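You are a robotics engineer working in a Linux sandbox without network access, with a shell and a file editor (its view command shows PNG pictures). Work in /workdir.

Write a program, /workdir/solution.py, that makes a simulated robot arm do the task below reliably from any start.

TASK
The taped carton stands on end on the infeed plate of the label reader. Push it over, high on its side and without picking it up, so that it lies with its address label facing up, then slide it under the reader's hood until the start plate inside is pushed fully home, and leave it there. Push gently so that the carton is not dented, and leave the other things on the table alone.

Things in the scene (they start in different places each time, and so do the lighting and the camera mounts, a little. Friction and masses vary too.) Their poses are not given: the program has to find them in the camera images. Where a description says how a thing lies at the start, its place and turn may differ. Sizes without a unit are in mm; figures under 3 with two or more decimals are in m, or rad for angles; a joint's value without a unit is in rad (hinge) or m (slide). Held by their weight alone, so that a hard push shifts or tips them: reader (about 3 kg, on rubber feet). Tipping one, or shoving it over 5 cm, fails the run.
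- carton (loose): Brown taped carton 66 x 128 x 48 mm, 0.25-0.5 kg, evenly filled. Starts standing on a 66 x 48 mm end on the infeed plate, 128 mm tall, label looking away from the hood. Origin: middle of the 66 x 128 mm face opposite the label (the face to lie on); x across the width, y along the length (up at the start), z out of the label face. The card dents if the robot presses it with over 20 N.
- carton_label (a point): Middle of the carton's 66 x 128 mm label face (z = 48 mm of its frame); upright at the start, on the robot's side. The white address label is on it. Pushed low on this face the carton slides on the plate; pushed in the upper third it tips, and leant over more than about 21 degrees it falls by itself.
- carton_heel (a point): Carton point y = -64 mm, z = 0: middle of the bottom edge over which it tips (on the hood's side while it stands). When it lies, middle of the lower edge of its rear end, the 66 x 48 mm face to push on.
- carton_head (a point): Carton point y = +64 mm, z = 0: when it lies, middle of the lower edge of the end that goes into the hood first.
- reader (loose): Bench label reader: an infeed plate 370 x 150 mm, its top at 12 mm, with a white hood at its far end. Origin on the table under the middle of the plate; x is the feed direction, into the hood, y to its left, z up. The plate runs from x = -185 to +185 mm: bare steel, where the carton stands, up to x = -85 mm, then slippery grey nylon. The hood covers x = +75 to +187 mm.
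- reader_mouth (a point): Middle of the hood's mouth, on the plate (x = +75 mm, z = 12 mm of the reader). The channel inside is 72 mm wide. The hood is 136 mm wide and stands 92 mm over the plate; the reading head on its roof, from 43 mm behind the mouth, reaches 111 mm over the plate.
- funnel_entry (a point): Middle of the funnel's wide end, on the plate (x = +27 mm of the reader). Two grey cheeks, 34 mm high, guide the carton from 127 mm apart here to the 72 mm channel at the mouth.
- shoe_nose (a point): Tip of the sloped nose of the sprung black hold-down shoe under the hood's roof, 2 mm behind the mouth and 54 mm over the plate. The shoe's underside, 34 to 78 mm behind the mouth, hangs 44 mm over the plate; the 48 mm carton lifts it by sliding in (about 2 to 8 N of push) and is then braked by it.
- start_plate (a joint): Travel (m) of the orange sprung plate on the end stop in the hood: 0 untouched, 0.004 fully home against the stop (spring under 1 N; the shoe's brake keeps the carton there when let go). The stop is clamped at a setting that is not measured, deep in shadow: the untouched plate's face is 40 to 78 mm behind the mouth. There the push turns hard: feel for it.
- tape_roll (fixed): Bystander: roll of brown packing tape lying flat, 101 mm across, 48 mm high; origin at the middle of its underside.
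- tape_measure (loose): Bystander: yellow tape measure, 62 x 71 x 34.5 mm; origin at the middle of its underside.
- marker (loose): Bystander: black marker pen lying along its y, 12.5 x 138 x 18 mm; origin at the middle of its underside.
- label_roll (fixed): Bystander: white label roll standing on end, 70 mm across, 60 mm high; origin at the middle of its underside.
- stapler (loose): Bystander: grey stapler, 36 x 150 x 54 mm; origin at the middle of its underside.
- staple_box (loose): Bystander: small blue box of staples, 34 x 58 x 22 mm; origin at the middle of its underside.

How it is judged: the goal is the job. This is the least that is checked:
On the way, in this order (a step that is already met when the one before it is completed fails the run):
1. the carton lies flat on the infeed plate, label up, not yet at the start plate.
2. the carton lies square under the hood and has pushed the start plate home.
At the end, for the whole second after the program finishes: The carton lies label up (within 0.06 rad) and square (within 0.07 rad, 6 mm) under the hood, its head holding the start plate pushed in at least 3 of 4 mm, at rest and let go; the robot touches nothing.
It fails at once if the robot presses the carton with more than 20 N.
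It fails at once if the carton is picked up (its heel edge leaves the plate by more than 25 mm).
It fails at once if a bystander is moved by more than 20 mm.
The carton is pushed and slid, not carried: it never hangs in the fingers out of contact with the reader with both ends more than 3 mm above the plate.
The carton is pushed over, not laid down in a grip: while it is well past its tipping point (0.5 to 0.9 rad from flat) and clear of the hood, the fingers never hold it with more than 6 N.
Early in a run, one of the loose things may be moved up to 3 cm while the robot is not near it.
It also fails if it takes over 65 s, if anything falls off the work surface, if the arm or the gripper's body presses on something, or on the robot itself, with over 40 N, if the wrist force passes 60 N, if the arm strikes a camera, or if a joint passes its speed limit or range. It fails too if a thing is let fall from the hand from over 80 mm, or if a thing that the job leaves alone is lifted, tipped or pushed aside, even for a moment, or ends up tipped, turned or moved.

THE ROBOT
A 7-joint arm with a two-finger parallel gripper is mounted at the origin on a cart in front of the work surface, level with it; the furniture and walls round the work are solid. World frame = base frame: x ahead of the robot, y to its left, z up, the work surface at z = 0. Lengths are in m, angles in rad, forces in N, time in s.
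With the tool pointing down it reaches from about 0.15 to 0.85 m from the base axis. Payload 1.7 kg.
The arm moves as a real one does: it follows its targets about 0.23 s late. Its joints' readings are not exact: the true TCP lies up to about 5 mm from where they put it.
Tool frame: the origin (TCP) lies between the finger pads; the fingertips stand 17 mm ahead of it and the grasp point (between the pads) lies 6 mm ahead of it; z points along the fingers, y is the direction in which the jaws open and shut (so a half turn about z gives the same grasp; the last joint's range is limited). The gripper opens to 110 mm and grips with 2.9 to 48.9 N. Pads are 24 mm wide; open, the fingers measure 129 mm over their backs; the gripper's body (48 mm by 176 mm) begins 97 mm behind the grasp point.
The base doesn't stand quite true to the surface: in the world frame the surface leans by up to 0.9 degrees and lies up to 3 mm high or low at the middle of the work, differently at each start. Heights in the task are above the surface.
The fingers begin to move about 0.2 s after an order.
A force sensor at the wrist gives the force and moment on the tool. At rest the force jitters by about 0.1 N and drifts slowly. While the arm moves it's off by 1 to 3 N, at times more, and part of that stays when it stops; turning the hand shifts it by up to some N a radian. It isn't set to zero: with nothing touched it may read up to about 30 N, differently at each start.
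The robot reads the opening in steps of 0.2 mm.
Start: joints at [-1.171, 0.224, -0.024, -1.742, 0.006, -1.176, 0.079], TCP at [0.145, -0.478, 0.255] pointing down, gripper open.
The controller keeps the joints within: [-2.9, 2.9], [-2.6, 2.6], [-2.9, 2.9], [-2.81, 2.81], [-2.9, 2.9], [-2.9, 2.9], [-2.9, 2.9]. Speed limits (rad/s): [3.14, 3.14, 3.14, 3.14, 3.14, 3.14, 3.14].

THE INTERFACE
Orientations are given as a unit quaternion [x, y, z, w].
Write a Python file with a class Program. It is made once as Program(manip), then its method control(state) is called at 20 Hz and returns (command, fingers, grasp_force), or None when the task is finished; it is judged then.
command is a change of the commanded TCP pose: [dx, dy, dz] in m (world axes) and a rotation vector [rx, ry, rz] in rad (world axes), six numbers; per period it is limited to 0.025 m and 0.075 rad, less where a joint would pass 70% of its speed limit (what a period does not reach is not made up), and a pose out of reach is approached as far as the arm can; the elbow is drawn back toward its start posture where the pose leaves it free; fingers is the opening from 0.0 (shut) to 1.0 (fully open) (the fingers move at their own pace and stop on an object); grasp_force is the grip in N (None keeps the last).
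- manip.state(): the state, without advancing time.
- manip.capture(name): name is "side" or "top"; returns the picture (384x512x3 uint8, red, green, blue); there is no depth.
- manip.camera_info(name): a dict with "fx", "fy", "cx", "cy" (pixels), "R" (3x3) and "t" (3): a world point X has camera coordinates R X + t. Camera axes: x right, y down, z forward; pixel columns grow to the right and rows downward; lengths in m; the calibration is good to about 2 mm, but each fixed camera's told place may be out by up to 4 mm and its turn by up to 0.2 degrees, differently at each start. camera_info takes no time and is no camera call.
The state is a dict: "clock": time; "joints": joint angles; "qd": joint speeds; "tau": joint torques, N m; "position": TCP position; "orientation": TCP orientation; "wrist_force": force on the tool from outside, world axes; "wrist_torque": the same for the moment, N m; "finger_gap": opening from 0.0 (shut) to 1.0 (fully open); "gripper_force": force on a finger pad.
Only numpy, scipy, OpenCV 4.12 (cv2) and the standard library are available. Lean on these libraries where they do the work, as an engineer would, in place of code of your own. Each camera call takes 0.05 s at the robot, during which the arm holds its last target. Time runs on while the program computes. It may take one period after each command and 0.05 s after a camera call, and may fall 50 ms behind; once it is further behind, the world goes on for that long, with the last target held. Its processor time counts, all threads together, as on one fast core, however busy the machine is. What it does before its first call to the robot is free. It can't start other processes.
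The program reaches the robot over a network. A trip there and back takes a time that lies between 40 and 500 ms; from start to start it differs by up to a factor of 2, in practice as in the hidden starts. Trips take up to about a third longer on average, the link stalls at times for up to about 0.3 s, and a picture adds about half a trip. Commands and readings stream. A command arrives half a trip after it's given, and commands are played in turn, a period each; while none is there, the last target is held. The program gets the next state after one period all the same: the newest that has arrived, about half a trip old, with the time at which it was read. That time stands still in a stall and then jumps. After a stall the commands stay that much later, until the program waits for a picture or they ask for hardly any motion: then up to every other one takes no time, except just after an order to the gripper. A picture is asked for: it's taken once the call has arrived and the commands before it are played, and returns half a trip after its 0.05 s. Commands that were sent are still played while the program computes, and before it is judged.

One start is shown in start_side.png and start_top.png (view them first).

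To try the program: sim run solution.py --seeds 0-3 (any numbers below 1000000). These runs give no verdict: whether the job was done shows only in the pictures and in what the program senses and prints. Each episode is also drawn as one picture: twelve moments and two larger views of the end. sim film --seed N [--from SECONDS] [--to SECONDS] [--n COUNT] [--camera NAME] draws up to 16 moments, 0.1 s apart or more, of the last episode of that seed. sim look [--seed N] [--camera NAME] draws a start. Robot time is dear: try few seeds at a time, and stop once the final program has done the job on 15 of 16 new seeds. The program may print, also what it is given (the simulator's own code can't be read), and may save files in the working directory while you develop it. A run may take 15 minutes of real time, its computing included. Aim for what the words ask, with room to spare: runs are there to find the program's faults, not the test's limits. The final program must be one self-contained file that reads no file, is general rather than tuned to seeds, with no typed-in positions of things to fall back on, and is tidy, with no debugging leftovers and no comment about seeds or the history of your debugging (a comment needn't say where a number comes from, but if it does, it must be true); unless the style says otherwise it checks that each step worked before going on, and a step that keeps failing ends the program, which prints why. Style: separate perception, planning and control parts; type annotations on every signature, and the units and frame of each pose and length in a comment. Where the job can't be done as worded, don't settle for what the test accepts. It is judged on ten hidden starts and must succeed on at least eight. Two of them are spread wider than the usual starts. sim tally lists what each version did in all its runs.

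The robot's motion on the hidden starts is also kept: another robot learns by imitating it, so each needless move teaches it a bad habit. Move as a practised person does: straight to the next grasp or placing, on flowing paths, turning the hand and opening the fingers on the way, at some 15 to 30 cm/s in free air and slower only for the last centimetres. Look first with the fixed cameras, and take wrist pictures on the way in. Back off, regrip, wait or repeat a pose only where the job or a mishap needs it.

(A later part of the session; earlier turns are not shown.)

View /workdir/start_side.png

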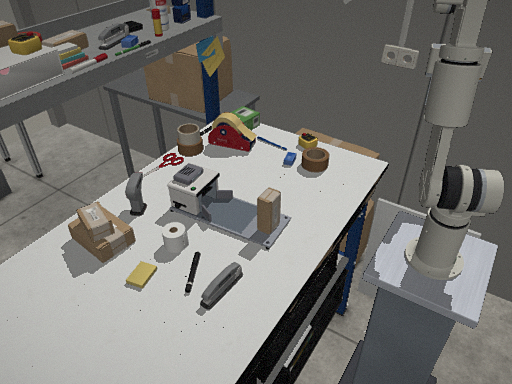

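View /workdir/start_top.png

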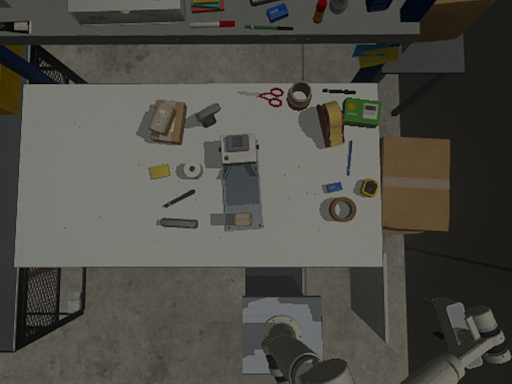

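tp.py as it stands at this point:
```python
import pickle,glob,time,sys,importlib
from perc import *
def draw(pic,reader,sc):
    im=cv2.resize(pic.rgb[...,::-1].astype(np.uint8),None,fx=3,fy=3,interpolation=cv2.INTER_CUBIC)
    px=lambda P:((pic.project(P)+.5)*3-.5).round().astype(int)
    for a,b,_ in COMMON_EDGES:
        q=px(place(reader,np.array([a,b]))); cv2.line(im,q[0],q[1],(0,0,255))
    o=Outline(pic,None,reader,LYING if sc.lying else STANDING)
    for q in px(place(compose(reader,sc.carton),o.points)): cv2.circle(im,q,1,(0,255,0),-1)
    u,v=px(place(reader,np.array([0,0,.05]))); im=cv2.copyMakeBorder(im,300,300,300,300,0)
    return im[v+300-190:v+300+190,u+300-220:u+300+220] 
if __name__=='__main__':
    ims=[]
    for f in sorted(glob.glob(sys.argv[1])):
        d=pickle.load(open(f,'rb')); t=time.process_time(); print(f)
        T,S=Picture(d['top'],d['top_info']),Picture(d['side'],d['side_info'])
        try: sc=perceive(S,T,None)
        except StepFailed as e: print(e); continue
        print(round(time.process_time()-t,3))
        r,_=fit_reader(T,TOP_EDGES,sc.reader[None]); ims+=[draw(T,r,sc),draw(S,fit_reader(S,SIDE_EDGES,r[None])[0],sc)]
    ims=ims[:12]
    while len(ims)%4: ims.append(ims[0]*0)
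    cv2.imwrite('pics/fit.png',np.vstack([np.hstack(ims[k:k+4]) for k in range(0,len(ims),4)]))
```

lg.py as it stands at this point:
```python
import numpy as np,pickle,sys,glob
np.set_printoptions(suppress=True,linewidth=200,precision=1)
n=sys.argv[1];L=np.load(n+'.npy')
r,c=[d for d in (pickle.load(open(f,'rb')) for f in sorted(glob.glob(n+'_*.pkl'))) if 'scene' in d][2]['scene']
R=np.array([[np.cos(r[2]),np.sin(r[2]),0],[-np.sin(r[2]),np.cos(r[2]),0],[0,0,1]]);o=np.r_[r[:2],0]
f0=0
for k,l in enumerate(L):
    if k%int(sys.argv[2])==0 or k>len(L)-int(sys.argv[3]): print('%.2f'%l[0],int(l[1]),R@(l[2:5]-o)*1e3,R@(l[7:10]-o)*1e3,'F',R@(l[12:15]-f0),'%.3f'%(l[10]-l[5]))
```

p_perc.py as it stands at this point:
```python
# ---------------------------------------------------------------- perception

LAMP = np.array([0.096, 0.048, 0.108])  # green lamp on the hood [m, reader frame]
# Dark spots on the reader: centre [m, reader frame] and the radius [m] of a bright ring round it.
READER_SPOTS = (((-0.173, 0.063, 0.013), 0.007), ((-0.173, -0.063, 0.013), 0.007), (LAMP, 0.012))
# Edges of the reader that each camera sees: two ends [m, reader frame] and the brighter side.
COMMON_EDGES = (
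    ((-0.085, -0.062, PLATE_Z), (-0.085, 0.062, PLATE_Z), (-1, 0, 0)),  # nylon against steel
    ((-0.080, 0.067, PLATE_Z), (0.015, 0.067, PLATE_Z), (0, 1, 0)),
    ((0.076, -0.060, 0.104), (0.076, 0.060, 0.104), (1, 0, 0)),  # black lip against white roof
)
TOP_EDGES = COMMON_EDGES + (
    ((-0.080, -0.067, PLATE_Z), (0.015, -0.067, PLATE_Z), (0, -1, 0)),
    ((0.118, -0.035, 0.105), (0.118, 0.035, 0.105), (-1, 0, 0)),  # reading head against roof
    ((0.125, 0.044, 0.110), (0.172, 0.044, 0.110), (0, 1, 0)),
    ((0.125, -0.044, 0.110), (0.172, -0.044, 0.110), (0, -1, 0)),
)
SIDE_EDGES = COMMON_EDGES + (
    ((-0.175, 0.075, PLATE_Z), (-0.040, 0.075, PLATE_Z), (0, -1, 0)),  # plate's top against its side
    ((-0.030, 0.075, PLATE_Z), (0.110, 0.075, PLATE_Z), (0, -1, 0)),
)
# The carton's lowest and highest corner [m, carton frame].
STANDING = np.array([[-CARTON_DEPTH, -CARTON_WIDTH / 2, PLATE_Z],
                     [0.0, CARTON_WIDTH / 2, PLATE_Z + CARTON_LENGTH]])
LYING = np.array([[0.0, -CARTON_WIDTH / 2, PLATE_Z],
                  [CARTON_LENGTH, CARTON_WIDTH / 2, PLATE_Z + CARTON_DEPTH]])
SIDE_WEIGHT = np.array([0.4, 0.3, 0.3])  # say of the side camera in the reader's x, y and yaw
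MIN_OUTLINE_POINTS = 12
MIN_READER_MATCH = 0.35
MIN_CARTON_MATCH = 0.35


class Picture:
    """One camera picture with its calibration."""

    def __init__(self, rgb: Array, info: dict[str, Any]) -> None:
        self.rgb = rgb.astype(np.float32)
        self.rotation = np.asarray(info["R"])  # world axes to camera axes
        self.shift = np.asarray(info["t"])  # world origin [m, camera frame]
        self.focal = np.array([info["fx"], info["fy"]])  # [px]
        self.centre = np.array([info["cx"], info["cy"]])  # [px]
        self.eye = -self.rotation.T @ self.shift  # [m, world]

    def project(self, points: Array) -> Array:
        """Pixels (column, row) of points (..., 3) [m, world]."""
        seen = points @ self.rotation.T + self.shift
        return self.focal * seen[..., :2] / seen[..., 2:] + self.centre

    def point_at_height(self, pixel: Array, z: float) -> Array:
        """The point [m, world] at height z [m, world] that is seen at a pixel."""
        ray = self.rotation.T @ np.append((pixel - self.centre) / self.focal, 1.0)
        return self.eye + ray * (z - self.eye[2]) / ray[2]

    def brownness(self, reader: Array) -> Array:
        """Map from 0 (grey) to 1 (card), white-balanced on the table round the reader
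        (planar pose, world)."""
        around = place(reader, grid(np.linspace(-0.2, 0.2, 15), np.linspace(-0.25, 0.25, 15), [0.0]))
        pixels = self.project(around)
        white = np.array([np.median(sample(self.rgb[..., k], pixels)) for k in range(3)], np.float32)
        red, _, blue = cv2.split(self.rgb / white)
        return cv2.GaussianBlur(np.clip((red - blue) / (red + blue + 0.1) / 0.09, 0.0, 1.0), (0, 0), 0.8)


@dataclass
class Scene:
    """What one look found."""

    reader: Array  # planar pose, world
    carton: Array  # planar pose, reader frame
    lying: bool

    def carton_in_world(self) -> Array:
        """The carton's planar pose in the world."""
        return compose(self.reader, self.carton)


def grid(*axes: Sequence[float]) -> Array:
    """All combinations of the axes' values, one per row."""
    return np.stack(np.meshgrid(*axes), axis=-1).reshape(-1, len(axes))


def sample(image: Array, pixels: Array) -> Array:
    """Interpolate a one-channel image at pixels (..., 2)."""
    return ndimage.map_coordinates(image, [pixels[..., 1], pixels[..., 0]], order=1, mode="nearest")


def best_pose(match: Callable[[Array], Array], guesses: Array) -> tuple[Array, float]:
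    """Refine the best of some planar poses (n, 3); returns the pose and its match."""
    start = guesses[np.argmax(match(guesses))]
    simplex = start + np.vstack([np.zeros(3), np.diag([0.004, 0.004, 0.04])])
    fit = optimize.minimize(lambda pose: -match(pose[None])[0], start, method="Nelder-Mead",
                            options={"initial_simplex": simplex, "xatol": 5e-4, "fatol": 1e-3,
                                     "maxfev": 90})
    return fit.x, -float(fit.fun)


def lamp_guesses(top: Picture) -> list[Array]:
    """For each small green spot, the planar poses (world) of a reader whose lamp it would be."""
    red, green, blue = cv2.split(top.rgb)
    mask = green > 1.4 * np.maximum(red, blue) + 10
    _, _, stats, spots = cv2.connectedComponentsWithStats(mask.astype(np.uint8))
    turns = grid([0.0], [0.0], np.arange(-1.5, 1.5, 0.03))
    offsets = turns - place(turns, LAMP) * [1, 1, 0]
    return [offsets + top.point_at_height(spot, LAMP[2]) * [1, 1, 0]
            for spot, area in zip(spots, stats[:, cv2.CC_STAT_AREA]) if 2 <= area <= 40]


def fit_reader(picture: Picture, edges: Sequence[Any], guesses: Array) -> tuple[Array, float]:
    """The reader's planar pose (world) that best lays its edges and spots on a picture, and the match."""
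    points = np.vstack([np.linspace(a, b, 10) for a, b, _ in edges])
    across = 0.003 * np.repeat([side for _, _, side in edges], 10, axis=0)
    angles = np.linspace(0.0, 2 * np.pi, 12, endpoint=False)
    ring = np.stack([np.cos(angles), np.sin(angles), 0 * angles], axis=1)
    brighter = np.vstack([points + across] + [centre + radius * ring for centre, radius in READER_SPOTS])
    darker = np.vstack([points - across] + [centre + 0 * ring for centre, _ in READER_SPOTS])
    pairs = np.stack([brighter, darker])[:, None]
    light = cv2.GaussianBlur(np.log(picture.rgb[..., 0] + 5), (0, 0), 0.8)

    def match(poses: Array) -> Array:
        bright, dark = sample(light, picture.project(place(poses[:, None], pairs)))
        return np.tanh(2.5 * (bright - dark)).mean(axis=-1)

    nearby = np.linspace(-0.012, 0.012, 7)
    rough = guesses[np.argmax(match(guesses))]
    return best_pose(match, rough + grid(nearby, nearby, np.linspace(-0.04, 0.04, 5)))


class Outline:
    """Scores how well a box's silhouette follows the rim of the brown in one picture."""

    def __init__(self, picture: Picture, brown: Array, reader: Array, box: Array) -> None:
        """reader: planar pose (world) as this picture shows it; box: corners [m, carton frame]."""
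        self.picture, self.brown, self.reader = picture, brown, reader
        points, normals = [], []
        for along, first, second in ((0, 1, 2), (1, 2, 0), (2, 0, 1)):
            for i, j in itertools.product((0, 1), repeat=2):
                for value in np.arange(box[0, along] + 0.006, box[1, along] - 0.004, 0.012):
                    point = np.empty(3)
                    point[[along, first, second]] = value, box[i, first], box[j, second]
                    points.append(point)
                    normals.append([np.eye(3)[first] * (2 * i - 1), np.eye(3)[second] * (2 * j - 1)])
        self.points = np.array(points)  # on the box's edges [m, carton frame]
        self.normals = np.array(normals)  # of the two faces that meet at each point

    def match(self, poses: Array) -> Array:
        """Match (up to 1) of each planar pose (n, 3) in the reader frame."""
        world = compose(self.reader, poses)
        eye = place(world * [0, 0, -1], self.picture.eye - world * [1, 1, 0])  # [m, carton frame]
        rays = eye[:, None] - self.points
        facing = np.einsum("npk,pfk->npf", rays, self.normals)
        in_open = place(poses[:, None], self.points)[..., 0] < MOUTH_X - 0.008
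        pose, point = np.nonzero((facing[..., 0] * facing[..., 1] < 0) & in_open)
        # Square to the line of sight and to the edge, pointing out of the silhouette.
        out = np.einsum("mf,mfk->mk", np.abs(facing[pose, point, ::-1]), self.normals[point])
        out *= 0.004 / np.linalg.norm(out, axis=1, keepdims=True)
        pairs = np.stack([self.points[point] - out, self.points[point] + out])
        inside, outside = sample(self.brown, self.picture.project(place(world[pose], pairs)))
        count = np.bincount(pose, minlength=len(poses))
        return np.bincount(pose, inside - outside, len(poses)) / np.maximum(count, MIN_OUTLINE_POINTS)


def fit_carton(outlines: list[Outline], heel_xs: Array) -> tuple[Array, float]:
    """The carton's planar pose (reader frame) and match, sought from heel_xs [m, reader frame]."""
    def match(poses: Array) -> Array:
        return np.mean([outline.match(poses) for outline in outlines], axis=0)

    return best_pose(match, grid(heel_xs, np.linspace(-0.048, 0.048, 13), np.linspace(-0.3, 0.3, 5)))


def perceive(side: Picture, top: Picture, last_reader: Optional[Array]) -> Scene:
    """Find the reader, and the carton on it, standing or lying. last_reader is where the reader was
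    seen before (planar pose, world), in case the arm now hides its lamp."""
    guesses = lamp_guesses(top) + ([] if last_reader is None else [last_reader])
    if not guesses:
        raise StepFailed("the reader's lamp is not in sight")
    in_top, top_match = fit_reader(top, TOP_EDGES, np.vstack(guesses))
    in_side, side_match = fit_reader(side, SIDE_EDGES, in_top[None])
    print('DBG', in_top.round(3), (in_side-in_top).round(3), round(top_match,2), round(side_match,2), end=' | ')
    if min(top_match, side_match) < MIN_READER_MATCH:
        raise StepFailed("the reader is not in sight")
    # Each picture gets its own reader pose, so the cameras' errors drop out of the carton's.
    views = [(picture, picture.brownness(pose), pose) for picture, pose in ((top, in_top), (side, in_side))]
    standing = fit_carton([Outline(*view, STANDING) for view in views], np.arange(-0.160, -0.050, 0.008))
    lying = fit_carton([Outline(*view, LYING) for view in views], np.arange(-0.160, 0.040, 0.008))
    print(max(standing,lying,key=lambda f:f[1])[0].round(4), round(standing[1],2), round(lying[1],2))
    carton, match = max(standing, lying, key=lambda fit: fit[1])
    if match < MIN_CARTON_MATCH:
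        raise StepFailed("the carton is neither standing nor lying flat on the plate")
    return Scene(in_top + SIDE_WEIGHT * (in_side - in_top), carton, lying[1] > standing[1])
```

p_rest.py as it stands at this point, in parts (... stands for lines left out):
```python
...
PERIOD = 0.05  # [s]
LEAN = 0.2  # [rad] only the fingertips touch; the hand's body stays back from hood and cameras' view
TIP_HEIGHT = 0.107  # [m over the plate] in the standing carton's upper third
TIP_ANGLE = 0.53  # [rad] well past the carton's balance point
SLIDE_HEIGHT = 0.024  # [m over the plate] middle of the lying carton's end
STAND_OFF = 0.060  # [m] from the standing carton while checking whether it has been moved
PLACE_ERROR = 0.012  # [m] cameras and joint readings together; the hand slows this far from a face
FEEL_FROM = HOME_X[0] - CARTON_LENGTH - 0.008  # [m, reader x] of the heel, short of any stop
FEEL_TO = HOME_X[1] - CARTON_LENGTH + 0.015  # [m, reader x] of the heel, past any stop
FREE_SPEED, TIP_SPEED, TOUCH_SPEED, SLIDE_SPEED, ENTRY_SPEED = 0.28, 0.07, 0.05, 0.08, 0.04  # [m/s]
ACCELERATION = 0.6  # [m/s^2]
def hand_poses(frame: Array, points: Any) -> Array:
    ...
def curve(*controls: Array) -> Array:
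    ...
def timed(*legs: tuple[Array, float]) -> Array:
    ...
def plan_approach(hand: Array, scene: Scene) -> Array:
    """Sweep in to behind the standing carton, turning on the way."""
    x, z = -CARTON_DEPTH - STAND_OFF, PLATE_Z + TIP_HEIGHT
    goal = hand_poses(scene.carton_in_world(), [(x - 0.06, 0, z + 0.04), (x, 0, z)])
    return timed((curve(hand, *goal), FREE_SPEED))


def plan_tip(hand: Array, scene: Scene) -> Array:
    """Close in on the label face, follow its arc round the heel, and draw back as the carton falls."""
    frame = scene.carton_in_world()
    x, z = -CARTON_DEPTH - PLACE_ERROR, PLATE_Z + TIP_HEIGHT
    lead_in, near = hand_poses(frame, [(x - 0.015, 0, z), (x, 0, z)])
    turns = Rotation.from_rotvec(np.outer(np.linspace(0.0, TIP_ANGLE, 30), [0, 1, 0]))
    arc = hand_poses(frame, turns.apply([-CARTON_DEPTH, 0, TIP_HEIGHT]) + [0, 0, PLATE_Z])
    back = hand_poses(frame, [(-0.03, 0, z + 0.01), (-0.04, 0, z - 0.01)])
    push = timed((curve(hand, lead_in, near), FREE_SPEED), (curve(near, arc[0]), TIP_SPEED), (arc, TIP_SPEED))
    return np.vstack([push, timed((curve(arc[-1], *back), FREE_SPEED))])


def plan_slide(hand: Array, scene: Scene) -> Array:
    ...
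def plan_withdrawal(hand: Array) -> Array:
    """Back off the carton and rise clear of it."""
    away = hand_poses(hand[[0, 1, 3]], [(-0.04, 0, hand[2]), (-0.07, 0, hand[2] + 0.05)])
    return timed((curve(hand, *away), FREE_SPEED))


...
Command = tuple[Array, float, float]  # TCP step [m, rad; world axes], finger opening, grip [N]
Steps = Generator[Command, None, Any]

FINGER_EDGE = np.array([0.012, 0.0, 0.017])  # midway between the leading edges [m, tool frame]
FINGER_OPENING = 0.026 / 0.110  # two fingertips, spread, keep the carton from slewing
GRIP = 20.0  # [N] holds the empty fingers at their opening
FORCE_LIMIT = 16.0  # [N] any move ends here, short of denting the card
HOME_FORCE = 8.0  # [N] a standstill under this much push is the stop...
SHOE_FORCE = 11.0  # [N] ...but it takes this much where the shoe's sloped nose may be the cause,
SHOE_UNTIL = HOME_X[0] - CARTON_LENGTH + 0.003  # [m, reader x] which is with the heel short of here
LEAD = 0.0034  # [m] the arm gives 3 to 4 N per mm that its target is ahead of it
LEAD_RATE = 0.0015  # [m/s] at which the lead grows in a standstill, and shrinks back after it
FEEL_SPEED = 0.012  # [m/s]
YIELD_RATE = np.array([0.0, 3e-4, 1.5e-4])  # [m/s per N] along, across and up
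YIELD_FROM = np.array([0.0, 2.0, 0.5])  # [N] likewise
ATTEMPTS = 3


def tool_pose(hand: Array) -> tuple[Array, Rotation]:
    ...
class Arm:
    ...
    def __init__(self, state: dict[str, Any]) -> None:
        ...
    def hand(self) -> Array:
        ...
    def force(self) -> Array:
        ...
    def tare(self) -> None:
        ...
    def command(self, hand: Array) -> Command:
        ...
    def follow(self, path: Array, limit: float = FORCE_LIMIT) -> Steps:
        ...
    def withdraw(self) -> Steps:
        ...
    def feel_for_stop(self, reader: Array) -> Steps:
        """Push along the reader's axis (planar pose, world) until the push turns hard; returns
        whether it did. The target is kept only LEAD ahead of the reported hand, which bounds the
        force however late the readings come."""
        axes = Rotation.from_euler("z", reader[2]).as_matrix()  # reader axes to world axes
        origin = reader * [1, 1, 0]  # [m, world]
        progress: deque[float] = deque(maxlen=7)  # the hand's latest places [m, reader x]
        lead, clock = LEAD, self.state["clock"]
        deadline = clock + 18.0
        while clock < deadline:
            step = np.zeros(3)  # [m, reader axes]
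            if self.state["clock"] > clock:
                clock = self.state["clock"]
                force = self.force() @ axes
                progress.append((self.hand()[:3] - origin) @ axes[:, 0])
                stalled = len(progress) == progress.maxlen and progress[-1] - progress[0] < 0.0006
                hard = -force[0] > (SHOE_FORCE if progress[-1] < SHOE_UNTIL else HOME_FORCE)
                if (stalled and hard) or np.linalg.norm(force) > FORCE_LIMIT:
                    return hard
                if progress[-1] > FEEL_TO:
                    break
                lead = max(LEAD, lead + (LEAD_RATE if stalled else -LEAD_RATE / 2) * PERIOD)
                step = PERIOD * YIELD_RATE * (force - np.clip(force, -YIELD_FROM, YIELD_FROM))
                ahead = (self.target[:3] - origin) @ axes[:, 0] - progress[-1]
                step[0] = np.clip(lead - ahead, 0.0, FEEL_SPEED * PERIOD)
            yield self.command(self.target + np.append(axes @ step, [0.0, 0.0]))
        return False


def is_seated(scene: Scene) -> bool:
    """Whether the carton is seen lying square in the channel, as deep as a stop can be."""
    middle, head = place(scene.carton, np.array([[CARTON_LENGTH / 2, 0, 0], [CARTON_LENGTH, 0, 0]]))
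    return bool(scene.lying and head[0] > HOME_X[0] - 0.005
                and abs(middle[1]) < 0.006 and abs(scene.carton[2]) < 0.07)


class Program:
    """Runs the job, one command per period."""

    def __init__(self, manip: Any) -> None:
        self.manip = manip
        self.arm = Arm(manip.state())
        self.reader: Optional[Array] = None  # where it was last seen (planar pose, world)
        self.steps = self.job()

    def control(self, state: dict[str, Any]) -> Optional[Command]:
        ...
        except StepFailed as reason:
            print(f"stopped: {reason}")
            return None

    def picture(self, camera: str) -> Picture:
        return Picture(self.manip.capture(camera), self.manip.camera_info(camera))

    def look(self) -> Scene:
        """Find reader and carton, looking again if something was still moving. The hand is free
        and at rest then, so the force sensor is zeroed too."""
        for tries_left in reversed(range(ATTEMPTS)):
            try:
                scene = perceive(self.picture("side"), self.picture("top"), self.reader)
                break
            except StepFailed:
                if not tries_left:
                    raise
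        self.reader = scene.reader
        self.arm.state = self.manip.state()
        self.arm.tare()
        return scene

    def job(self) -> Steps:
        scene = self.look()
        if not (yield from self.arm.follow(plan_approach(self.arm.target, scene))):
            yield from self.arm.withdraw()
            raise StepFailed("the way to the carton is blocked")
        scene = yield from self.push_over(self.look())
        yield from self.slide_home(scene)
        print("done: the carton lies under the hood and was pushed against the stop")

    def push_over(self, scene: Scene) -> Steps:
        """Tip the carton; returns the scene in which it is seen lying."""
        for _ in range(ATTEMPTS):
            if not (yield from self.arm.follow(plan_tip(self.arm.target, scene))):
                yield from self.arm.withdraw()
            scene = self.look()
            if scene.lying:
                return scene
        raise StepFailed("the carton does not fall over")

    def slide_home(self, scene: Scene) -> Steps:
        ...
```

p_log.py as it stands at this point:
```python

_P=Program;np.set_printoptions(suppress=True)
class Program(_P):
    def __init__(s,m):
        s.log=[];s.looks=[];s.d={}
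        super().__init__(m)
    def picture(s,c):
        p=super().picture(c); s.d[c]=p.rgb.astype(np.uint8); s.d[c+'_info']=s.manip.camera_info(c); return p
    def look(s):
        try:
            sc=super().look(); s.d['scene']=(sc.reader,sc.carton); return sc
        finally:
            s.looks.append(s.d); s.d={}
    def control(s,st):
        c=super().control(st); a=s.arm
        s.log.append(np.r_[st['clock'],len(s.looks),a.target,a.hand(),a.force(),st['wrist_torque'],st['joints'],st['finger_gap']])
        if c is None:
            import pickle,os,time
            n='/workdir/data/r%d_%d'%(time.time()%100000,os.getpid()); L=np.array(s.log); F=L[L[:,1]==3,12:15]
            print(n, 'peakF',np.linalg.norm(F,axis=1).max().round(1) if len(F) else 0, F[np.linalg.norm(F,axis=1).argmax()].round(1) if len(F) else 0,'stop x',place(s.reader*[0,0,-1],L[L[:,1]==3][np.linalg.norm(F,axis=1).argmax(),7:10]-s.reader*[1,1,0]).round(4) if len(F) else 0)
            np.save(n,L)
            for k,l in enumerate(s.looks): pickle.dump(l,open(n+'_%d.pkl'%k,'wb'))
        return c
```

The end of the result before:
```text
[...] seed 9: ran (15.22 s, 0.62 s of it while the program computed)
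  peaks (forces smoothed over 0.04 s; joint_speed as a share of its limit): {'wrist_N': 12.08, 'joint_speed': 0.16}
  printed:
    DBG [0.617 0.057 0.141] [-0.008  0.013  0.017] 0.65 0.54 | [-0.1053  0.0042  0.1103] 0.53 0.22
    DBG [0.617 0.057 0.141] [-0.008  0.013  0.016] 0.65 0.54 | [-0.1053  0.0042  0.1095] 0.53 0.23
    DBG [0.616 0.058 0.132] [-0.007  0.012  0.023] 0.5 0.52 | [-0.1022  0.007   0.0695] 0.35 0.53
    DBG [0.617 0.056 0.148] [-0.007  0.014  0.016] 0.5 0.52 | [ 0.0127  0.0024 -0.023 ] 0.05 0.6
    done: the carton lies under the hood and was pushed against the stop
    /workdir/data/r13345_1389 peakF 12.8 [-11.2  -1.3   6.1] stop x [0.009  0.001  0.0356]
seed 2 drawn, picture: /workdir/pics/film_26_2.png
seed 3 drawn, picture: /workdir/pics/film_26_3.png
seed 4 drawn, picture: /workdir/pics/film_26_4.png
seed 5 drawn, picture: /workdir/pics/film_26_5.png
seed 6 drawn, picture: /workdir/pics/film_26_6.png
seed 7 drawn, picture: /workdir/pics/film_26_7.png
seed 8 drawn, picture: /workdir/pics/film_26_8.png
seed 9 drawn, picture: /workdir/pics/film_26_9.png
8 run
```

```bash
cd /workdir; sed -i 's/fx=3,fy=3/fx=3,fy=3/' tp.py; mkdir -p sel; rm -f sel/*; cp data/r13316_1332_[23].pkl data/r13325_1335_[345].pkl data/r13316_1336_3.pkl sel/; python3 tp.py 'sel/*' >/dev/null; python3 lg.py data/r13316_1332 4 45 | tail -n +36; python3 lg.py data/r13325_1335 5 0 | tail -n +28
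```

View /workdir/pics/fit.png

```text
8.62 3 [-55.1  -0.1  36. ] [-82.7  -4.2  36.8] F [-1.7 -0.5  0.8] -0.011
8.82 3 [-46.5  -0.   36. ] [-67.1  -1.8  36.6] F [-1.2 -0.5  1.4] -0.005
9.03 3 [-38.5  -0.   36. ] [-53.4  -0.5  36.6] F [-1.8 -0.4  1.2] -0.001
9.22 3 [-30.5  -0.   36. ] [-44.9  -0.3  36.6] F [-1.4 -0.   0.7] -0.000
9.42 3 [-22.5  -0.   36. ] [-36.7  -0.1  36.6] F [-1.9  0.   1.3] 0.000
9.62 3 [-17.  -0.  36.] [-29.8  -0.2  36.4] F [-6.2 -0.2  5.1] 0.000
9.82 3 [-17.   -0.   36.1] [-22.2  -0.1  36.4] F [-6.6 -0.1  5.2] 0.000
10.02 3 [-15.4  -0.   36.2] [-18.2  -0.4  36.5] F [-4.7  0.8  3.4] -0.001
10.22 3 [-13.7   0.   36.3] [-17.1  -0.8  36.5] F [-4.6  0.6  2.8] -0.001
10.42 3 [-12.    0.   36.3] [-15.4  -0.6  36.6] F [-4.5  0.2  2. ] -0.001
10.62 3 [-10.5   0.   36.3] [-13.9  -0.5  36.6] F [-4.2  0.   1.2] -0.000
10.81 3 [-8.9  0.  36.3] [-12.3  -0.5  36.7] F [-3.8  0.2  0.5] -0.000
11.03 3 [-7.2  0.  36.3] [-10.6  -0.4  36.8] F [-3.5 -0.1 -0.1] -0.000
11.21 3 [-5.7  0.  36.3] [-9.1 -0.4 36.8] F [-3.3 -0.2 -0.6] -0.000
11.42 3 [-4.   0.  36.3] [-7.4 -0.4 36.8] F [-3.2  0.1 -1. ] -0.000
11.62 3 [-2.4  0.  36.3] [-5.8 -0.3 36.8] F [-3.3  0.1 -1.6] -0.000
11.82 3 [-0.7  0.  36.3] [-4.1 -0.3 36.9] F [-3.  -0.1 -1.3] -0.000
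12.03 3 [ 1.   0.  36.3] [-2.4 -0.3 36.9] F [-3.   0.  -1.5] -0.000
12.22 3 [ 2.7  0.  36.2] [-0.7 -0.3 36.9] F [-2.9 -0.  -1.6] -0.000
12.42 3 [ 4.3  0.  36.2] [ 0.9 -0.3 36.8] F [-3.1  0.1 -1.3] -0.000
12.61 3 [ 5.9  0.  36.2] [ 2.5 -0.3 36.9] F [-3.3 -0.2 -1.4] -0.000
12.72 3 [ 6.8  0.  36.2] [ 3.4 -0.3 36.9] F [-3.3 -0.1 -0.9] -0.000
12.77 3 [ 7.2  0.  36.2] [ 3.8 -0.3 36.8] F [-3.3  0.1 -0.9] -0.000
12.82 3 [ 7.6  0.  36.2] [ 4.2 -0.2 36.8] F [-3.5  0.  -0.8] -0.000
12.87 3 [ 8.1  0.  36.2] [ 4.7 -0.2 36.8] F [-3.6  0.2 -0.5] -0.000
12.93 3 [ 8.5  0.  36.2] [ 5.1 -0.2 36.8] F [-3.6 -0.1 -0.8] -0.000
12.97 3 [ 8.9  0.  36.2] [ 5.5 -0.3 36.8] F [-3.4 -0.1 -0.6] -0.000
13.01 3 [ 9.2  0.  36.1] [ 5.8 -0.2 36.8] F [-3.5  0.1 -0.8] -0.000
13.07 3 [ 9.7  0.  36.1] [ 6.3 -0.3 36.8] F [-3.4  0.  -0.9] -0.000
13.12 3 [10.1  0.  36.1] [ 6.7 -0.2 36.8] F [-3.8 -0.  -0.4] -0.000
13.17 3 [10.5  0.  36.1] [ 7.1 -0.3 36.8] F [-4.  -0.1  0.2] -0.000
13.22 3 [10.8  0.  36.1] [ 7.4 -0.2 36.8] F [-4.1 -0.2 -0.1] 0.000
13.27 3 [11.3  0.  36.1] [ 7.9 -0.2 36.8] F [-4.2  0.1  0. ] -0.000
13.32 3 [11.6  0.  36.1] [ 8.2 -0.2 36.7] F [-4.2  0.   0.2] -0.000
13.37 3 [12.1  0.  36.1] [ 8.7 -0.2 36.8] F [-4.4 -0.1  0.2] 0.000
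13.42 3 [12.4  0.  36.1] [ 9.  -0.2 36.8] F [-4.5 -0.4  0.3] 0.000
13.47 3 [12.8  0.  36.1] [ 9.4 -0.2 36.8] F [-4.6 -0.3  0.4] 0.000
13.53 3 [13.3  0.  36.1] [ 9.9 -0.2 36.8] F [-4.6 -0.2  0.6] 0.000
13.57 3 [13.6  0.  36.1] [10.2 -0.1 36.7] F [-4.7 -0.4  0.5] 0.000
13.62 3 [14.   0.  36.1] [10.6 -0.1 36.7] F [-4.7 -0.4  0.8] 0.000
13.67 3 [14.2  0.  36.2] [10.8 -0.1 36.7] F [-5.6 -0.2  1.6] 0.000
13.71 3 [14.3  0.  36.2] [10.9 -0.1 36.6] F [-6.6 -0.3  2.4] 0.000
13.78 3 [14.5  0.  36.2] [11.1 -0.1 36.7] F [-7.5 -0.1  3.5] 0.000
13.82 3 [14.6  0.  36.2] [11.2 -0.1 36.6] F [-8.5 -0.7  4.2] 0.000
13.87 3 [14.7  0.  36.3] [11.3 -0.1 36.6] F [-9.2 -0.5  4.9] 0.000
13.93 3 [14.8  0.  36.3] [11.4 -0.1 36.5] F [-10.2  -0.4   5.9] 0.000
13.97 3 [14.9  0.  36.3] [11.5 -0.2 36.5] F [-11.   -0.5   6.7] 0.000
14.01 3 [15.   0.  36.4] [11.6 -0.2 36.5] F [-11.7  -0.6   6.9] 0.000
14.07 3 [10.9 -0.2 36.5] [11.7 -0.2 36.5] F [-12.2  -0.4   7.6] 0.000
14.12 3 [ 8.7 -0.2 36.6] [11.8 -0.2 36.5] F [-12.9  -0.2   7.8] -0.000
14.18 3 [ 5.  -0.2 36.9] [11.8 -0.2 36.5] F [-13.4  -0.1   8.3] -0.000
14.22 3 [-0.2 -0.2 37.6] [11.9 -0.2 36.5] F [-13.5  -0.2   8.2] -0.000
14.27 3 [-6.7 -0.2 39.3] [11.9 -0.2 36.5] F [-13.8  -0.1   8.4] -0.000
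14.32 3 [-14.4  -0.2  42.3] [11.9 -0.3 36.5] F [-12.9  -0.1   7.7] -0.000
14.37 3 [-22.9  -0.2  47. ] [11.8 -0.3 36.5] F [-11.   -0.6   5.9] -0.000
14.43 3 [-31.8  -0.2  53.8] [11.7 -0.3 36.6] F [-5.5 -0.8  2.1] 0.000
14.47 3 [-39.4  -0.2  61. ] [11.3 -0.3 36.8] F [-2.1 -0.7 -0.7] 0.000
14.53 3 [-45.3  -0.2  67.8] [ 9.7 -0.2 37.5] F [ 0.4  0.1 -0.7] -0.001
14.57 3 [-49.9  -0.2  73.8] [ 6.7 -0.3 38.1] F [ 0.4  0.5 -0. ] -0.001
14.62 3 [-53.4  -0.2  78.7] [ 1.4 -0.5 39.3] F [ 0.3  0.4 -0.2] -0.001
14.68 3 [-55.8  -0.2  82.5] [-6.6 -0.8 41.6] F [ 0.4  0.4 -0.6] -0.001
14.72 3 [-57.4  -0.2  85. ] [-12.7  -0.6  44.4] F [ 0.4  0.4 -0.8] -0.001
14.77 3 [-58.   -0.2  86.1] [-20.2  -0.3  49. ] F [-0.5  0.5 -0.4] -0.000
14.82 3 [-58.3  -0.2  86.5] [-27.6  -0.1  54.6] F [-0.6 -0.1 -0.7] 0.001
14.87 4 [-58.3  -0.2  86.5] [-57.7  -0.6  86.3] F [0. 0. 0.] -0.000
8.79 3 [-67.7  -0.6  36. ] [-97.9  -1.7  36.9] F [-3.5  0.2  2.4] -0.052
9.03 3 [-50.9   0.   36. ] [-79.7  -2.   36.8] F [-2.1 -0.1  1.3] -0.042
9.27 3 [-40.9  -0.   36. ] [-62.1  -2.1  36.8] F [-1.5 -0.6  0.9] -0.015
9.53 3 [-30.9   0.   36. ] [-48.4   0.4  36.6] F [-2.  -0.4  1.9] -0.001
9.79 3 [-20.9  -0.   36. ] [-37.2   0.1  36.5] F [-1.8 -0.4  1.1] 0.000
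10.03 3 [-17.  -0.  36.] [-28.   -0.2  36.5] F [-5.5  0.1  2.7] 0.000
10.26 3 [-17.   -0.   36.2] [-20.5  -0.4  36.3] F [-6.7  0.4  4.6] -0.000
10.53 3 [-14.5  -0.   36.3] [-17.9  -0.9  36.3] F [-6.9  0.5  4.3] -0.001
10.79 3 [-13.3  -0.   36.4] [-16.7  -1.1  36.3] F [-6.8  0.3  3.4] -0.001
11.03 3 [-12.   -0.   36.6] [-15.4  -1.2  36.3] F [-6.8  0.6  3.3] -0.001
11.28 3 [-10.   -0.   36.6] [-13.4  -1.3  36.5] F [-4.5  0.2  0.4] -0.001
11.53 3 [-8.2 -0.  36.6] [-11.6  -0.9  36.7] F [-4.1  0.1 -1.9] -0.001
11.78 3 [-6.2 -0.  36.5] [-9.6 -0.5 36.9] F [-3.5 -0.1 -2.4] -0.000
12.03 3 [-4.  -0.  36.5] [-7.4 -0.4 37. ] F [-3.3 -0.4 -2.3] -0.000
12.29 3 [-1.8 -0.  36.4] [-5.2 -0.2 37.1] F [-3.4 -0.1 -2.7] 0.000
12.52 3 [ 0.1 -0.  36.3] [-3.3 -0.3 37. ] F [-3.5 -0.  -2.5] -0.000
12.78 3 [ 2.3 -0.  36.3] [-1.1 -0.3 36.9] F [-3.4 -0.1 -2.3] -0.000
13.03 3 [ 4.5 -0.  36.2] [ 1.1 -0.3 36.9] F [-3.5  0.  -2.3] -0.000
13.29 3 [ 6.7 -0.  36.1] [ 3.3 -0.3 36.8] F [-3.5  0.3 -2.5] -0.000
13.53 3 [ 8.7 -0.  36. ] [ 5.3 -0.2 36.7] F [-3.6 -0.  -2.3] 0.000
13.79 3 [10.9 -0.  36. ] [ 7.5 -0.3 36.7] F [-3.6 -0.1 -2.4] -0.000
14.03 3 [13.  -0.  35.9] [ 9.6 -0.2 36.6] F [-3.7 -0.  -1.9] 0.000
14.28 3 [15.  -0.  35.9] [11.6 -0.2 36.6] F [-3.8  0.1 -1.6] 0.000
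14.53 3 [17.  -0.  35.8] [13.6  0.1 36.6] F [-3.8 -0.1 -1. ] 0.001
14.79 3 [19.2 -0.  35.8] [15.8  0.2 36.5] F [-4.  -0.2 -0.9] 0.001
15.04 3 [21.3 -0.  35.8] [18.  -0.  36.5] F [-3.9 -0.2 -0.5] 0.000
15.29 3 [23.5 -0.  35.8] [20.1 -0.2 36.5] F [-4.1  0.  -0.4] 0.000
15.51 3 [25.4 -0.  35.8] [22.  -0.3 36.4] F [-4.2 -0.  -0.3] 0.000
15.78 3 [27.7 -0.  35.8] [24.3 -0.3 36.4] F [-4.2 -0.   0.2] -0.000
15.98 3 [29.3 -0.  35.8] [25.9 -0.3 36.4] F [-4.9 -0.1  0.5] -0.000
16.28 3 [31.6 -0.  35.8] [28.2 -0.2 36.4] F [-5.3 -0.   0.6] -0.000
16.52 3 [32.9 -0.  35.8] [29.5 -0.3 36.3] F [-7.2  0.2  2.3] -0.000
16.78 3 [33.4 -0.  36. ] [30.  -0.2 36.2] F [-11.4   0.3   6.5] -0.000
17.02 3 [11.6 -0.1 39. ] [30.3 -0.1 36.1] F [-14.3   0.2   8.6] 0.000
17.28 3 [-27.   -0.1  67.5] [28.7 -0.3 37. ] F [0.1 0.1 0.2] -0.002
17.51 3 [-39.7  -0.1  85.7] [ 2.2 -1.1 46.2] F [-0.1  0.5 -0.3] -0.002
18.41 4 [-33.6   1.4  78.3] [-39.7  -0.6  86.4] F [-0.  -0.1  0.1] 0.031
18.67 4 [-7.7  4.5 45.5] [-39.   -0.8  84.9] F [-1.   0.2  0.3] 0.109
18.91 4 [17.  2. 36.] [-24.2   2.6  67.3] F [-0.7  0.   0.6] 0.061
19.16 4 [18.1  1.8 36. ] [ 2.3  2.5 42.1] F [ 0.3  0.4 -0.4] 0.012
19.41 4 [19.3  1.8 36. ] [16.6  1.6 37.6] F [-0.4  0.   0.2] 0.000
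19.67 4 [21.4  1.8 36. ] [18.   1.8 37. ] F [-0.5  0.3  0.3] -0.001
19.92 4 [23.7  1.8 36. ] [20.4  1.7 36.7] F [-0.7  0.3  0.4] -0.000
20.16 4 [25.6  1.8 36. ] [22.2  1.5 36.6] F [-0.6  0.3  0.3] -0.000
20.41 4 [27.8  1.8 36. ] [24.4  1.6 36.6] F [-0.3  0.4  0.1] -0.000
20.64 4 [29.8  1.8 36. ] [26.4  1.6 36.6] F [-0.5  0.3  0.2] -0.000
20.92 4 [30.8  1.8 36.1] [27.4  1.6 36.3] F [-6.4  0.1  4.2] 0.000
21.16 4 [24.7  2.1 36.2] [27.7  1.8 36.1] F [-10.4   0.2   7.9] 0.000
21.42 4 [-6.7  6.2 46.7] [27.8  1.8 36.1] F [-8.5  0.8  7.3] 0.001
21.67 4 [-36.8  10.1  78.4] [13.9  3.3 38.5] F [ 0.2  0.4 -0.3] -0.001
21.92 5 [-41.1  10.6  85.4] [-41.4  10.1  86.2] F [0. 0. 0.] -0.001
22.81 5 [-25.2   8.3  65. ] [-41.5  10.3  86.5] F [-0.2 -0.1 -0.1] -0.008
23.06 5 [ 6.8  4.3 37.1] [-35.5   8.9  79.5] F [-0.6 -0.2  0.6] -0.009
23.30 5 [16.8  3.2 36. ] [-13.1   6.2  52.3] F [-0.5  0.3 -0.2] -0.002
23.55 5 [16.8  3.2 36. ] [11.1  3.1 38.3] F [ 0.2  0.1 -0.4] -0.001
23.78 5 [19.2  3.2 36. ] [16.3  3.1 37.3] F [-0.3 -0.3 -0.1] -0.000
24.04 5 [21.   3.2 36. ] [17.6  3.2 36.9] F [-0.2  0.1  0.3] 0.000
24.29 5 [23.4  3.2 36. ] [20.   3.  36.7] F [-0.3 -0.3  0.1] 0.000
24.55 5 [25.4  3.2 36. ] [22.2  2.9 36.6] F [-0.2 -0.1 -0.1] -0.000
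24.79 5 [27.5  3.2 36. ] [24.1  2.9 36.5] F [-0.1 -0.   0.2] -0.000
25.06 5 [29.8  3.2 36. ] [26.4  2.9 36.6] F [-0.3 -0.2  0. ] -0.000
25.29 5 [31.   3.2 36. ] [27.6  2.9 36.4] F [-3.4 -0.1  2.2] 0.000
25.55 5 [25.   3.3 36.2] [28.1  2.9 36.2] F [-9.4 -0.4  7.2] -0.000
25.80 5 [-6.5  6.9 46.7] [28.2  3.  36.1] F [-8.7  0.   7.7] 0.000
25.98 5 [-36.7  10.4  78.3] [22.1  4.2 36.7] F [ 0.4 -0.   0.1] -0.002
26.31 6 [-41.6  10.9  86.1] [-41.2  10.5  86.2] F [0. 0. 0.] -0.000
```

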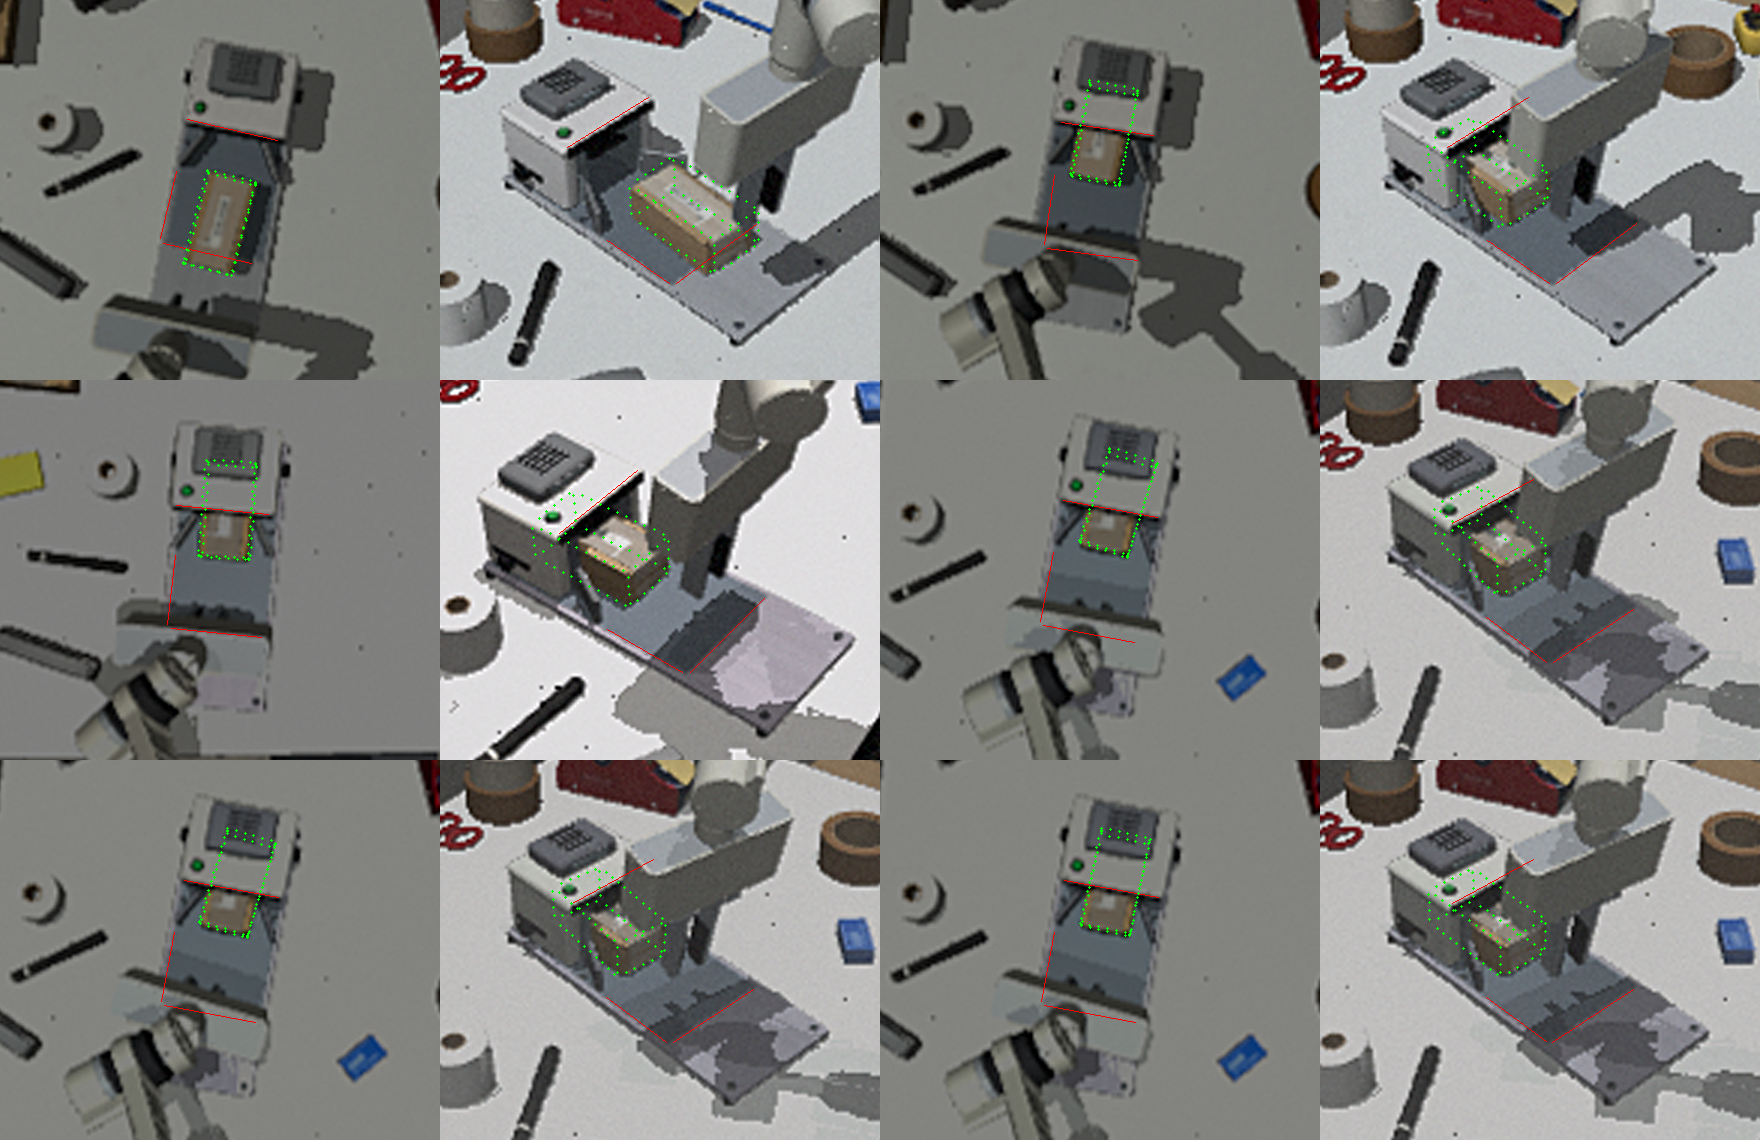

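```bash
cd /workdir; python3 - <<'E'
s=open('p_perc.py').read()
a=s.index('def lamp_guesses');b=s.index('def fit_reader')
s=s[:a]+'''def green_spots(top: Picture) -> Array:
    """Places (n, 3) [m, world], at the lamp's height, of the small green spots in the top picture."""
    red, green, blue = cv2.split(top.rgb)
    mask = green > 1.4 * np.maximum(red, blue) + 10
    _, _, stats, pixels = cv2.connectedComponentsWithStats(mask.astype(np.uint8))
    return np.reshape([top.point_at_height(pixel, LAMP[2])
                       for pixel, area in zip(pixels, stats[:, cv2.CC_STAT_AREA]) if 2 <= area <= 40], (-1, 3))


'''+s[b:]
a=s.index('def perceive')
s=s[:a]+'''def find_reader(side: Picture, top: Picture, known: Optional[Array]) -> Array:
    """The reader's planar poses (world) as the side and the top picture show it. Poses known from a
    look with the arm out of the way are kept unless the lamp is seen to have shifted."""
    spots = green_spots(top)
    if known is not None:
        shift = np.linalg.norm(spots - place(known[1], LAMP), axis=1).min(initial=np.inf)  # [m]
        if not 0.005 < shift < 0.06:
            return known
    if not len(spots):
        raise StepFailed("the reader's lamp is not in sight")
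    turns = grid([0.0], [0.0], np.arange(-1.5, 1.5, 0.03))
    guesses = np.vstack([turns + (spot - place(turns, LAMP)) * [1, 1, 0] for spot in spots])
    in_top, top_match = fit_reader(top, TOP_EDGES, guesses)
    in_side, side_match = fit_reader(side, SIDE_EDGES, in_top[None])
    print('DBG', in_top.round(3), (in_side-in_top).round(3), round(top_match,2), round(side_match,2), end=' | ')
    if min(top_match, side_match) < MIN_READER_MATCH:
        raise StepFailed("the reader is not in sight")
    return np.array([in_side, in_top])


def perceive(side: Picture, top: Picture, earlier: Optional[Scene]) -> Scene:
    """Find the reader, and the carton on it, standing or lying."""
    readers = find_reader(side, top, earlier.reader_views if earlier else None)
    # Each picture keeps its own reader pose, so the cameras' errors drop out of the carton's.
    views = [(picture, picture.brownness(pose), pose) for picture, pose in zip((side, top), readers)]
    standing = fit_carton([Outline(*view, STANDING) for view in views], np.arange(-0.160, -0.050, 0.008))
    lying = fit_carton([Outline(*view, LYING) for view in views], np.arange(-0.160, 0.040, 0.008))
    print('DBG', max(standing,lying,key=lambda f:f[1])[0].round(4), round(standing[1],2), round(lying[1],2))
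    carton, match = max(standing, lying, key=lambda fit: fit[1])
    if match < MIN_CARTON_MATCH:
        raise StepFailed("the carton is neither standing nor lying flat on the plate")
    return Scene(readers, carton, lying[1] > standing[1])


'''
s=s.replace('''    reader: Array  # planar pose, world
    carton: Array  # planar pose, reader frame
    lying: bool

''','''    reader_views: Array  # the reader's planar pose (world) by the side and by the top camera
    carton: Array  # planar pose, reader frame
    lying: bool

    @property
    def reader(self) -> Array:
        """The reader's planar pose in the world."""
        return SIDE_WEIGHT * self.reader_views[0] + (1 - SIDE_WEIGHT) * self.reader_views[1]

    @property
''')
s=s.replace("MIN_READER_MATCH = 0.35\nMIN_CARTON_MATCH = 0.35","MIN_READER_MATCH = 0.3\nMIN_CARTON_MATCH = 0.3")
open('p_perc.py','w').write(s)

s=open('p_rest.py').read().replace("carton_in_world()","carton_in_world")
a=s.index('HOME_FORCE =');b=s.index('FEEL_SPEED =')
s=s[:a]+'''HOME_RISE = 3.5  # [N] over the push it takes to slide: the stop, if the hand stalls too
HOME_FORCE = (7.0, 10.5)  # [N] bounds on that push; the upper is more than the shoe's nose takes
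SHOE_UNTIL = HOME_X[0] - CARTON_LENGTH + 0.003  # [m, reader x] of the heel, surely past that nose
STALL_SPEED = 0.003  # [m/s]
LEAD = 0.0032  # [m] the arm gives 3 to 4 N per mm that its target is ahead of it
LEAD_RATE = 0.0007  # [m/s] at which the lead grows in a stall, and shrinks back after it
FEEL_TIME = 20.0  # [s]
'''+s[b:]
a=s.index('        progress: deque');b=s.index('def is_seated')
s=s[:a]+'''        trail: deque[tuple[float, float]] = deque(maxlen=4)  # latest (time [s], hand [m, reader x])
        lead, sliding_push = LEAD, np.inf  # [m], [N]
        for _ in range(round(FEEL_TIME / PERIOD)):
            step = np.zeros(3)  # [m, reader axes]; stays zero while no new reading comes
            if not trail or self.state["clock"] > trail[-1][0]:
                now, x = self.state["clock"], (self.hand()[:3] - origin) @ axes[:, 0]
                trail.append((now, x))
                stalled = len(trail) == trail.maxlen and x - trail[0][1] < STALL_SPEED * (now - trail[0][0])
                force = self.force() @ axes  # [N, reader axes]
                if x > SHOE_UNTIL:
                    sliding_push = min(sliding_push, -force[0])
                hard = -force[0] > np.clip(sliding_push + HOME_RISE, *HOME_FORCE)
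                if (stalled and hard) or np.linalg.norm(force) > FORCE_LIMIT or x > FEEL_TO:
                    return hard
                lead = max(LEAD, lead + (LEAD_RATE if stalled else -LEAD_RATE) * PERIOD)
                step = PERIOD * YIELD_RATE * (force - np.clip(force, -YIELD_FROM, YIELD_FROM))
                ahead = (self.target[:3] - origin) @ axes[:, 0] - x
                step[0] = np.clip(lead - ahead, 0.0, FEEL_SPEED * PERIOD)
            yield self.command(self.target + np.append(axes @ step, [0.0, 0.0]))
        return False


'''+s[b:]
a=s.index('def is_seated');b=s.index('class Program')
s=s[:a]+'''def is_seated(scene: Scene) -> bool:
    """Whether the carton is seen lying as deep as a stop can be, and square: the channel holds its
    head on the axis, so it is square if its heel is there too."""
    heel_x, heel_y, _ = scene.carton  # [m, reader frame]
    return bool(scene.lying and heel_x + CARTON_LENGTH > HOME_X[0] - 0.003 and abs(heel_y) < 0.006)


'''+s[b:]
s=s.replace("        self.reader: Optional[Array] = None  # where it was last seen (planar pose, world)\n","").replace("        self.reader = scene.reader\n","")
s=s.replace("def look(self) -> Scene","def look(self, earlier: Optional[Scene] = None) -> Scene").replace('self.picture("top"), self.reader)','self.picture("top"), earlier)')
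s=s.replace("            scene = self.look()\n","            scene = self.look(scene)\n")
s=s.replace("        scene = yield from self.push_over(self.look())\n","        # Carton or reader may have been moved while the hand was on its way.\n        scene = yield from self.push_over(self.look())\n")
s=s.replace("(-0.07, 0, hand[2] + 0.05)","(-0.085, 0, hand[2] + 0.05)")
open('p_rest.py','w').write(s)
s=open('p_log.py').read().replace("def look(s):","def look(s,e=None):").replace("sc=super().look();","sc=super().look(e); s.reader=sc.reader;")
open('p_log.py','w').write(s)
E
cat p_head.py p_perc.py p_rest.py p_log.py > dev.py
# variant: first look is falsified by 3 cm, as if the carton had been moved afterwards; first tip is cut short
cat dev.py - > dev2.py <<'E'
_Q=Program
class Program(_Q):
    def look(s,e=None):
        global TIP_ANGLE
        sc=super().look(e)
        if len(s.looks)==1: sc.carton=sc.carton+[.022,.02,.1]
        TIP_ANGLE=.2 if len(s.looks)==2 else .53
        return sc
E
sim run dev.py --seeds 2,4,10,11; sim run dev2.py --seeds 12
```

```text
seed 2: ran (18.44 s, 0.71 s of it while the program computed)
  peaks (forces smoothed over 0.04 s; joint_speed as a share of its limit): {'wrist_N': 28.82, 'joint_speed': 0.23}
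  printed:
    DBG [ 0.588  0.122 -0.212] [-0.001  0.008  0.009] 0.7 0.56 | DBG [-0.1103  0.0071 -0.0193] 0.6 0.25
    DBG [ 0.588  0.122 -0.212] [-0.001  0.008  0.013] 0.69 0.54 | DBG [-0.1099  0.0069 -0.0349] 0.59 0.26
    DBG [-0.1072  0.0034 -0.0834] 0.36 0.58
    unexpected contact: backing off
    DBG [-0.0395 -0.0002  0.0014] 0.1 0.65
    DBG [ 0.0153 -0.0005  0.012 ] 0.11 0.59
    done: the carton lies under the hood and was pushed against the stop
    /workdir/data/r13455_1508 peakF 27.5 [-19.1   4.2  19.4] stop x [-0.0531 -0.0001  0.036 ]
seed 4: ran (19.68 s, 0.61 s of it while the program computed)
  peaks (forces smoothed over 0.04 s; joint_speed as a share of its limit): {'wrist_N': 12.01, 'joint_speed': 0.24}
  printed:
    DBG [ 0.575  0.109 -0.21 ] [ 0.005 -0.     0.011] 0.69 0.6 | DBG [-0.1103 -0.002  -0.0848] 0.57 0.22
    DBG [ 0.575  0.109 -0.21 ] [ 0.004 -0.     0.01 ] 0.68 0.61 | DBG [-0.1106 -0.0021 -0.085 ] 0.55 0.22
    DBG [-0.1057 -0.0017 -0.0845] 0.37 0.62
    DBG [ 0.0287 -0.0015 -0.0203] 0.1 0.55
    done: the carton lies under the hood and was pushed against the stop
    /workdir/data/r13456_1510 peakF 12.7 [-10.7   2.7   6.3] stop x [ 0.0296 -0.0002  0.0362]
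seed 10: ran (18.66 s, 0.6 s of it while the program computed)
  peaks (forces smoothed over 0.04 s; joint_speed as a share of its limit): {'wrist_N': 12.19, 'joint_speed': 0.17}
  printed:
    DBG [ 0.611  0.02  -0.178] [-0.001  0.006  0.016] 0.64 0.44 | DBG [-0.109  -0.0078  0.1201] 0.54 0.23
    DBG [ 0.611  0.02  -0.177] [-0.001  0.006  0.015] 0.65 0.44 | DBG [-0.1089 -0.0077  0.1248] 0.56 0.24
    DBG [-0.1086 -0.0044  0.0557] 0.36 0.54
    DBG [ 0.0251 -0.0004 -0.0257] 0.05 0.58
    done: the carton lies under the hood and was pushed against the stop
    /workdir/data/r13455_1512 peakF 12.8 [-11.1   2.7   5.8] stop x [ 0.0242 -0.0007  0.0358]
seed 11: ran (16.53 s, 0.6 s of it while the program computed)
  peaks (forces smoothed over 0.04 s; joint_speed as a share of its limit): {'wrist_N': 15.05, 'joint_speed': 0.27}
  printed:
    DBG [ 0.539  0.118 -0.233] [0.012 0.005 0.003] 0.75 0.48 | DBG [-0.1195  0.0065 -0.0992] 0.58 0.23
    DBG [ 0.539  0.118 -0.233] [0.011 0.005 0.007] 0.75 0.48 | DBG [-0.119   0.0067 -0.0946] 0.57 0.24
    DBG [-0.1132  0.0063 -0.0887] 0.36 0.62
    DBG [ 0.0094 -0.0002  0.0064] 0.13 0.58
    done: the carton lies under the hood and was pushed against the stop
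    /workdir/data/r13456_1518 peakF 14.9 [-12.1   3.1   8. ] stop x [ 0.0084 -0.0001  0.0365]
seed 2 drawn, picture: /workdir/pics/film_30_2.png
seed 4 drawn, picture: /workdir/pics/film_30_4.png
seed 10 drawn, picture: /workdir/pics/film_30_10.png
seed 11 drawn, picture: /workdir/pics/film_30_11.png
4 run
seed 12: stopped at 14.61 s: the force at the wrist passed 60 N (14.61 s, 0.72 s of it while the program computed)
  peaks (forces smoothed over 0.04 s; joint_speed as a share of its limit): {'wrist_N': 61.46, 'joint_speed': 0.23}
  printed:
    DBG [ 0.52   0.202 -0.163] [-0.001  0.    -0.   ] 0.74 0.76 | DBG [-0.1152 -0.0011  0.0252] 0.56 0.2
    DBG [ 0.52   0.202 -0.164] [-0.002 -0.    -0.001] 0.74 0.75 | DBG [-0.1154 -0.0017  0.0168] 0.54 0.2
    DBG [-0.1061 -0.0046 -0.0312] 0.46 0.22
    DBG [-0.1117 -0.0035 -0.0931] 0.28 0.58
    unexpected contact: backing off
    DBG [-0.0494 -0.0011 -0.0245] 0.03 0.63
    unexpected contact: backing off
seed 12 drawn, picture: /workdir/pics/film_31_12.png
1 run
```

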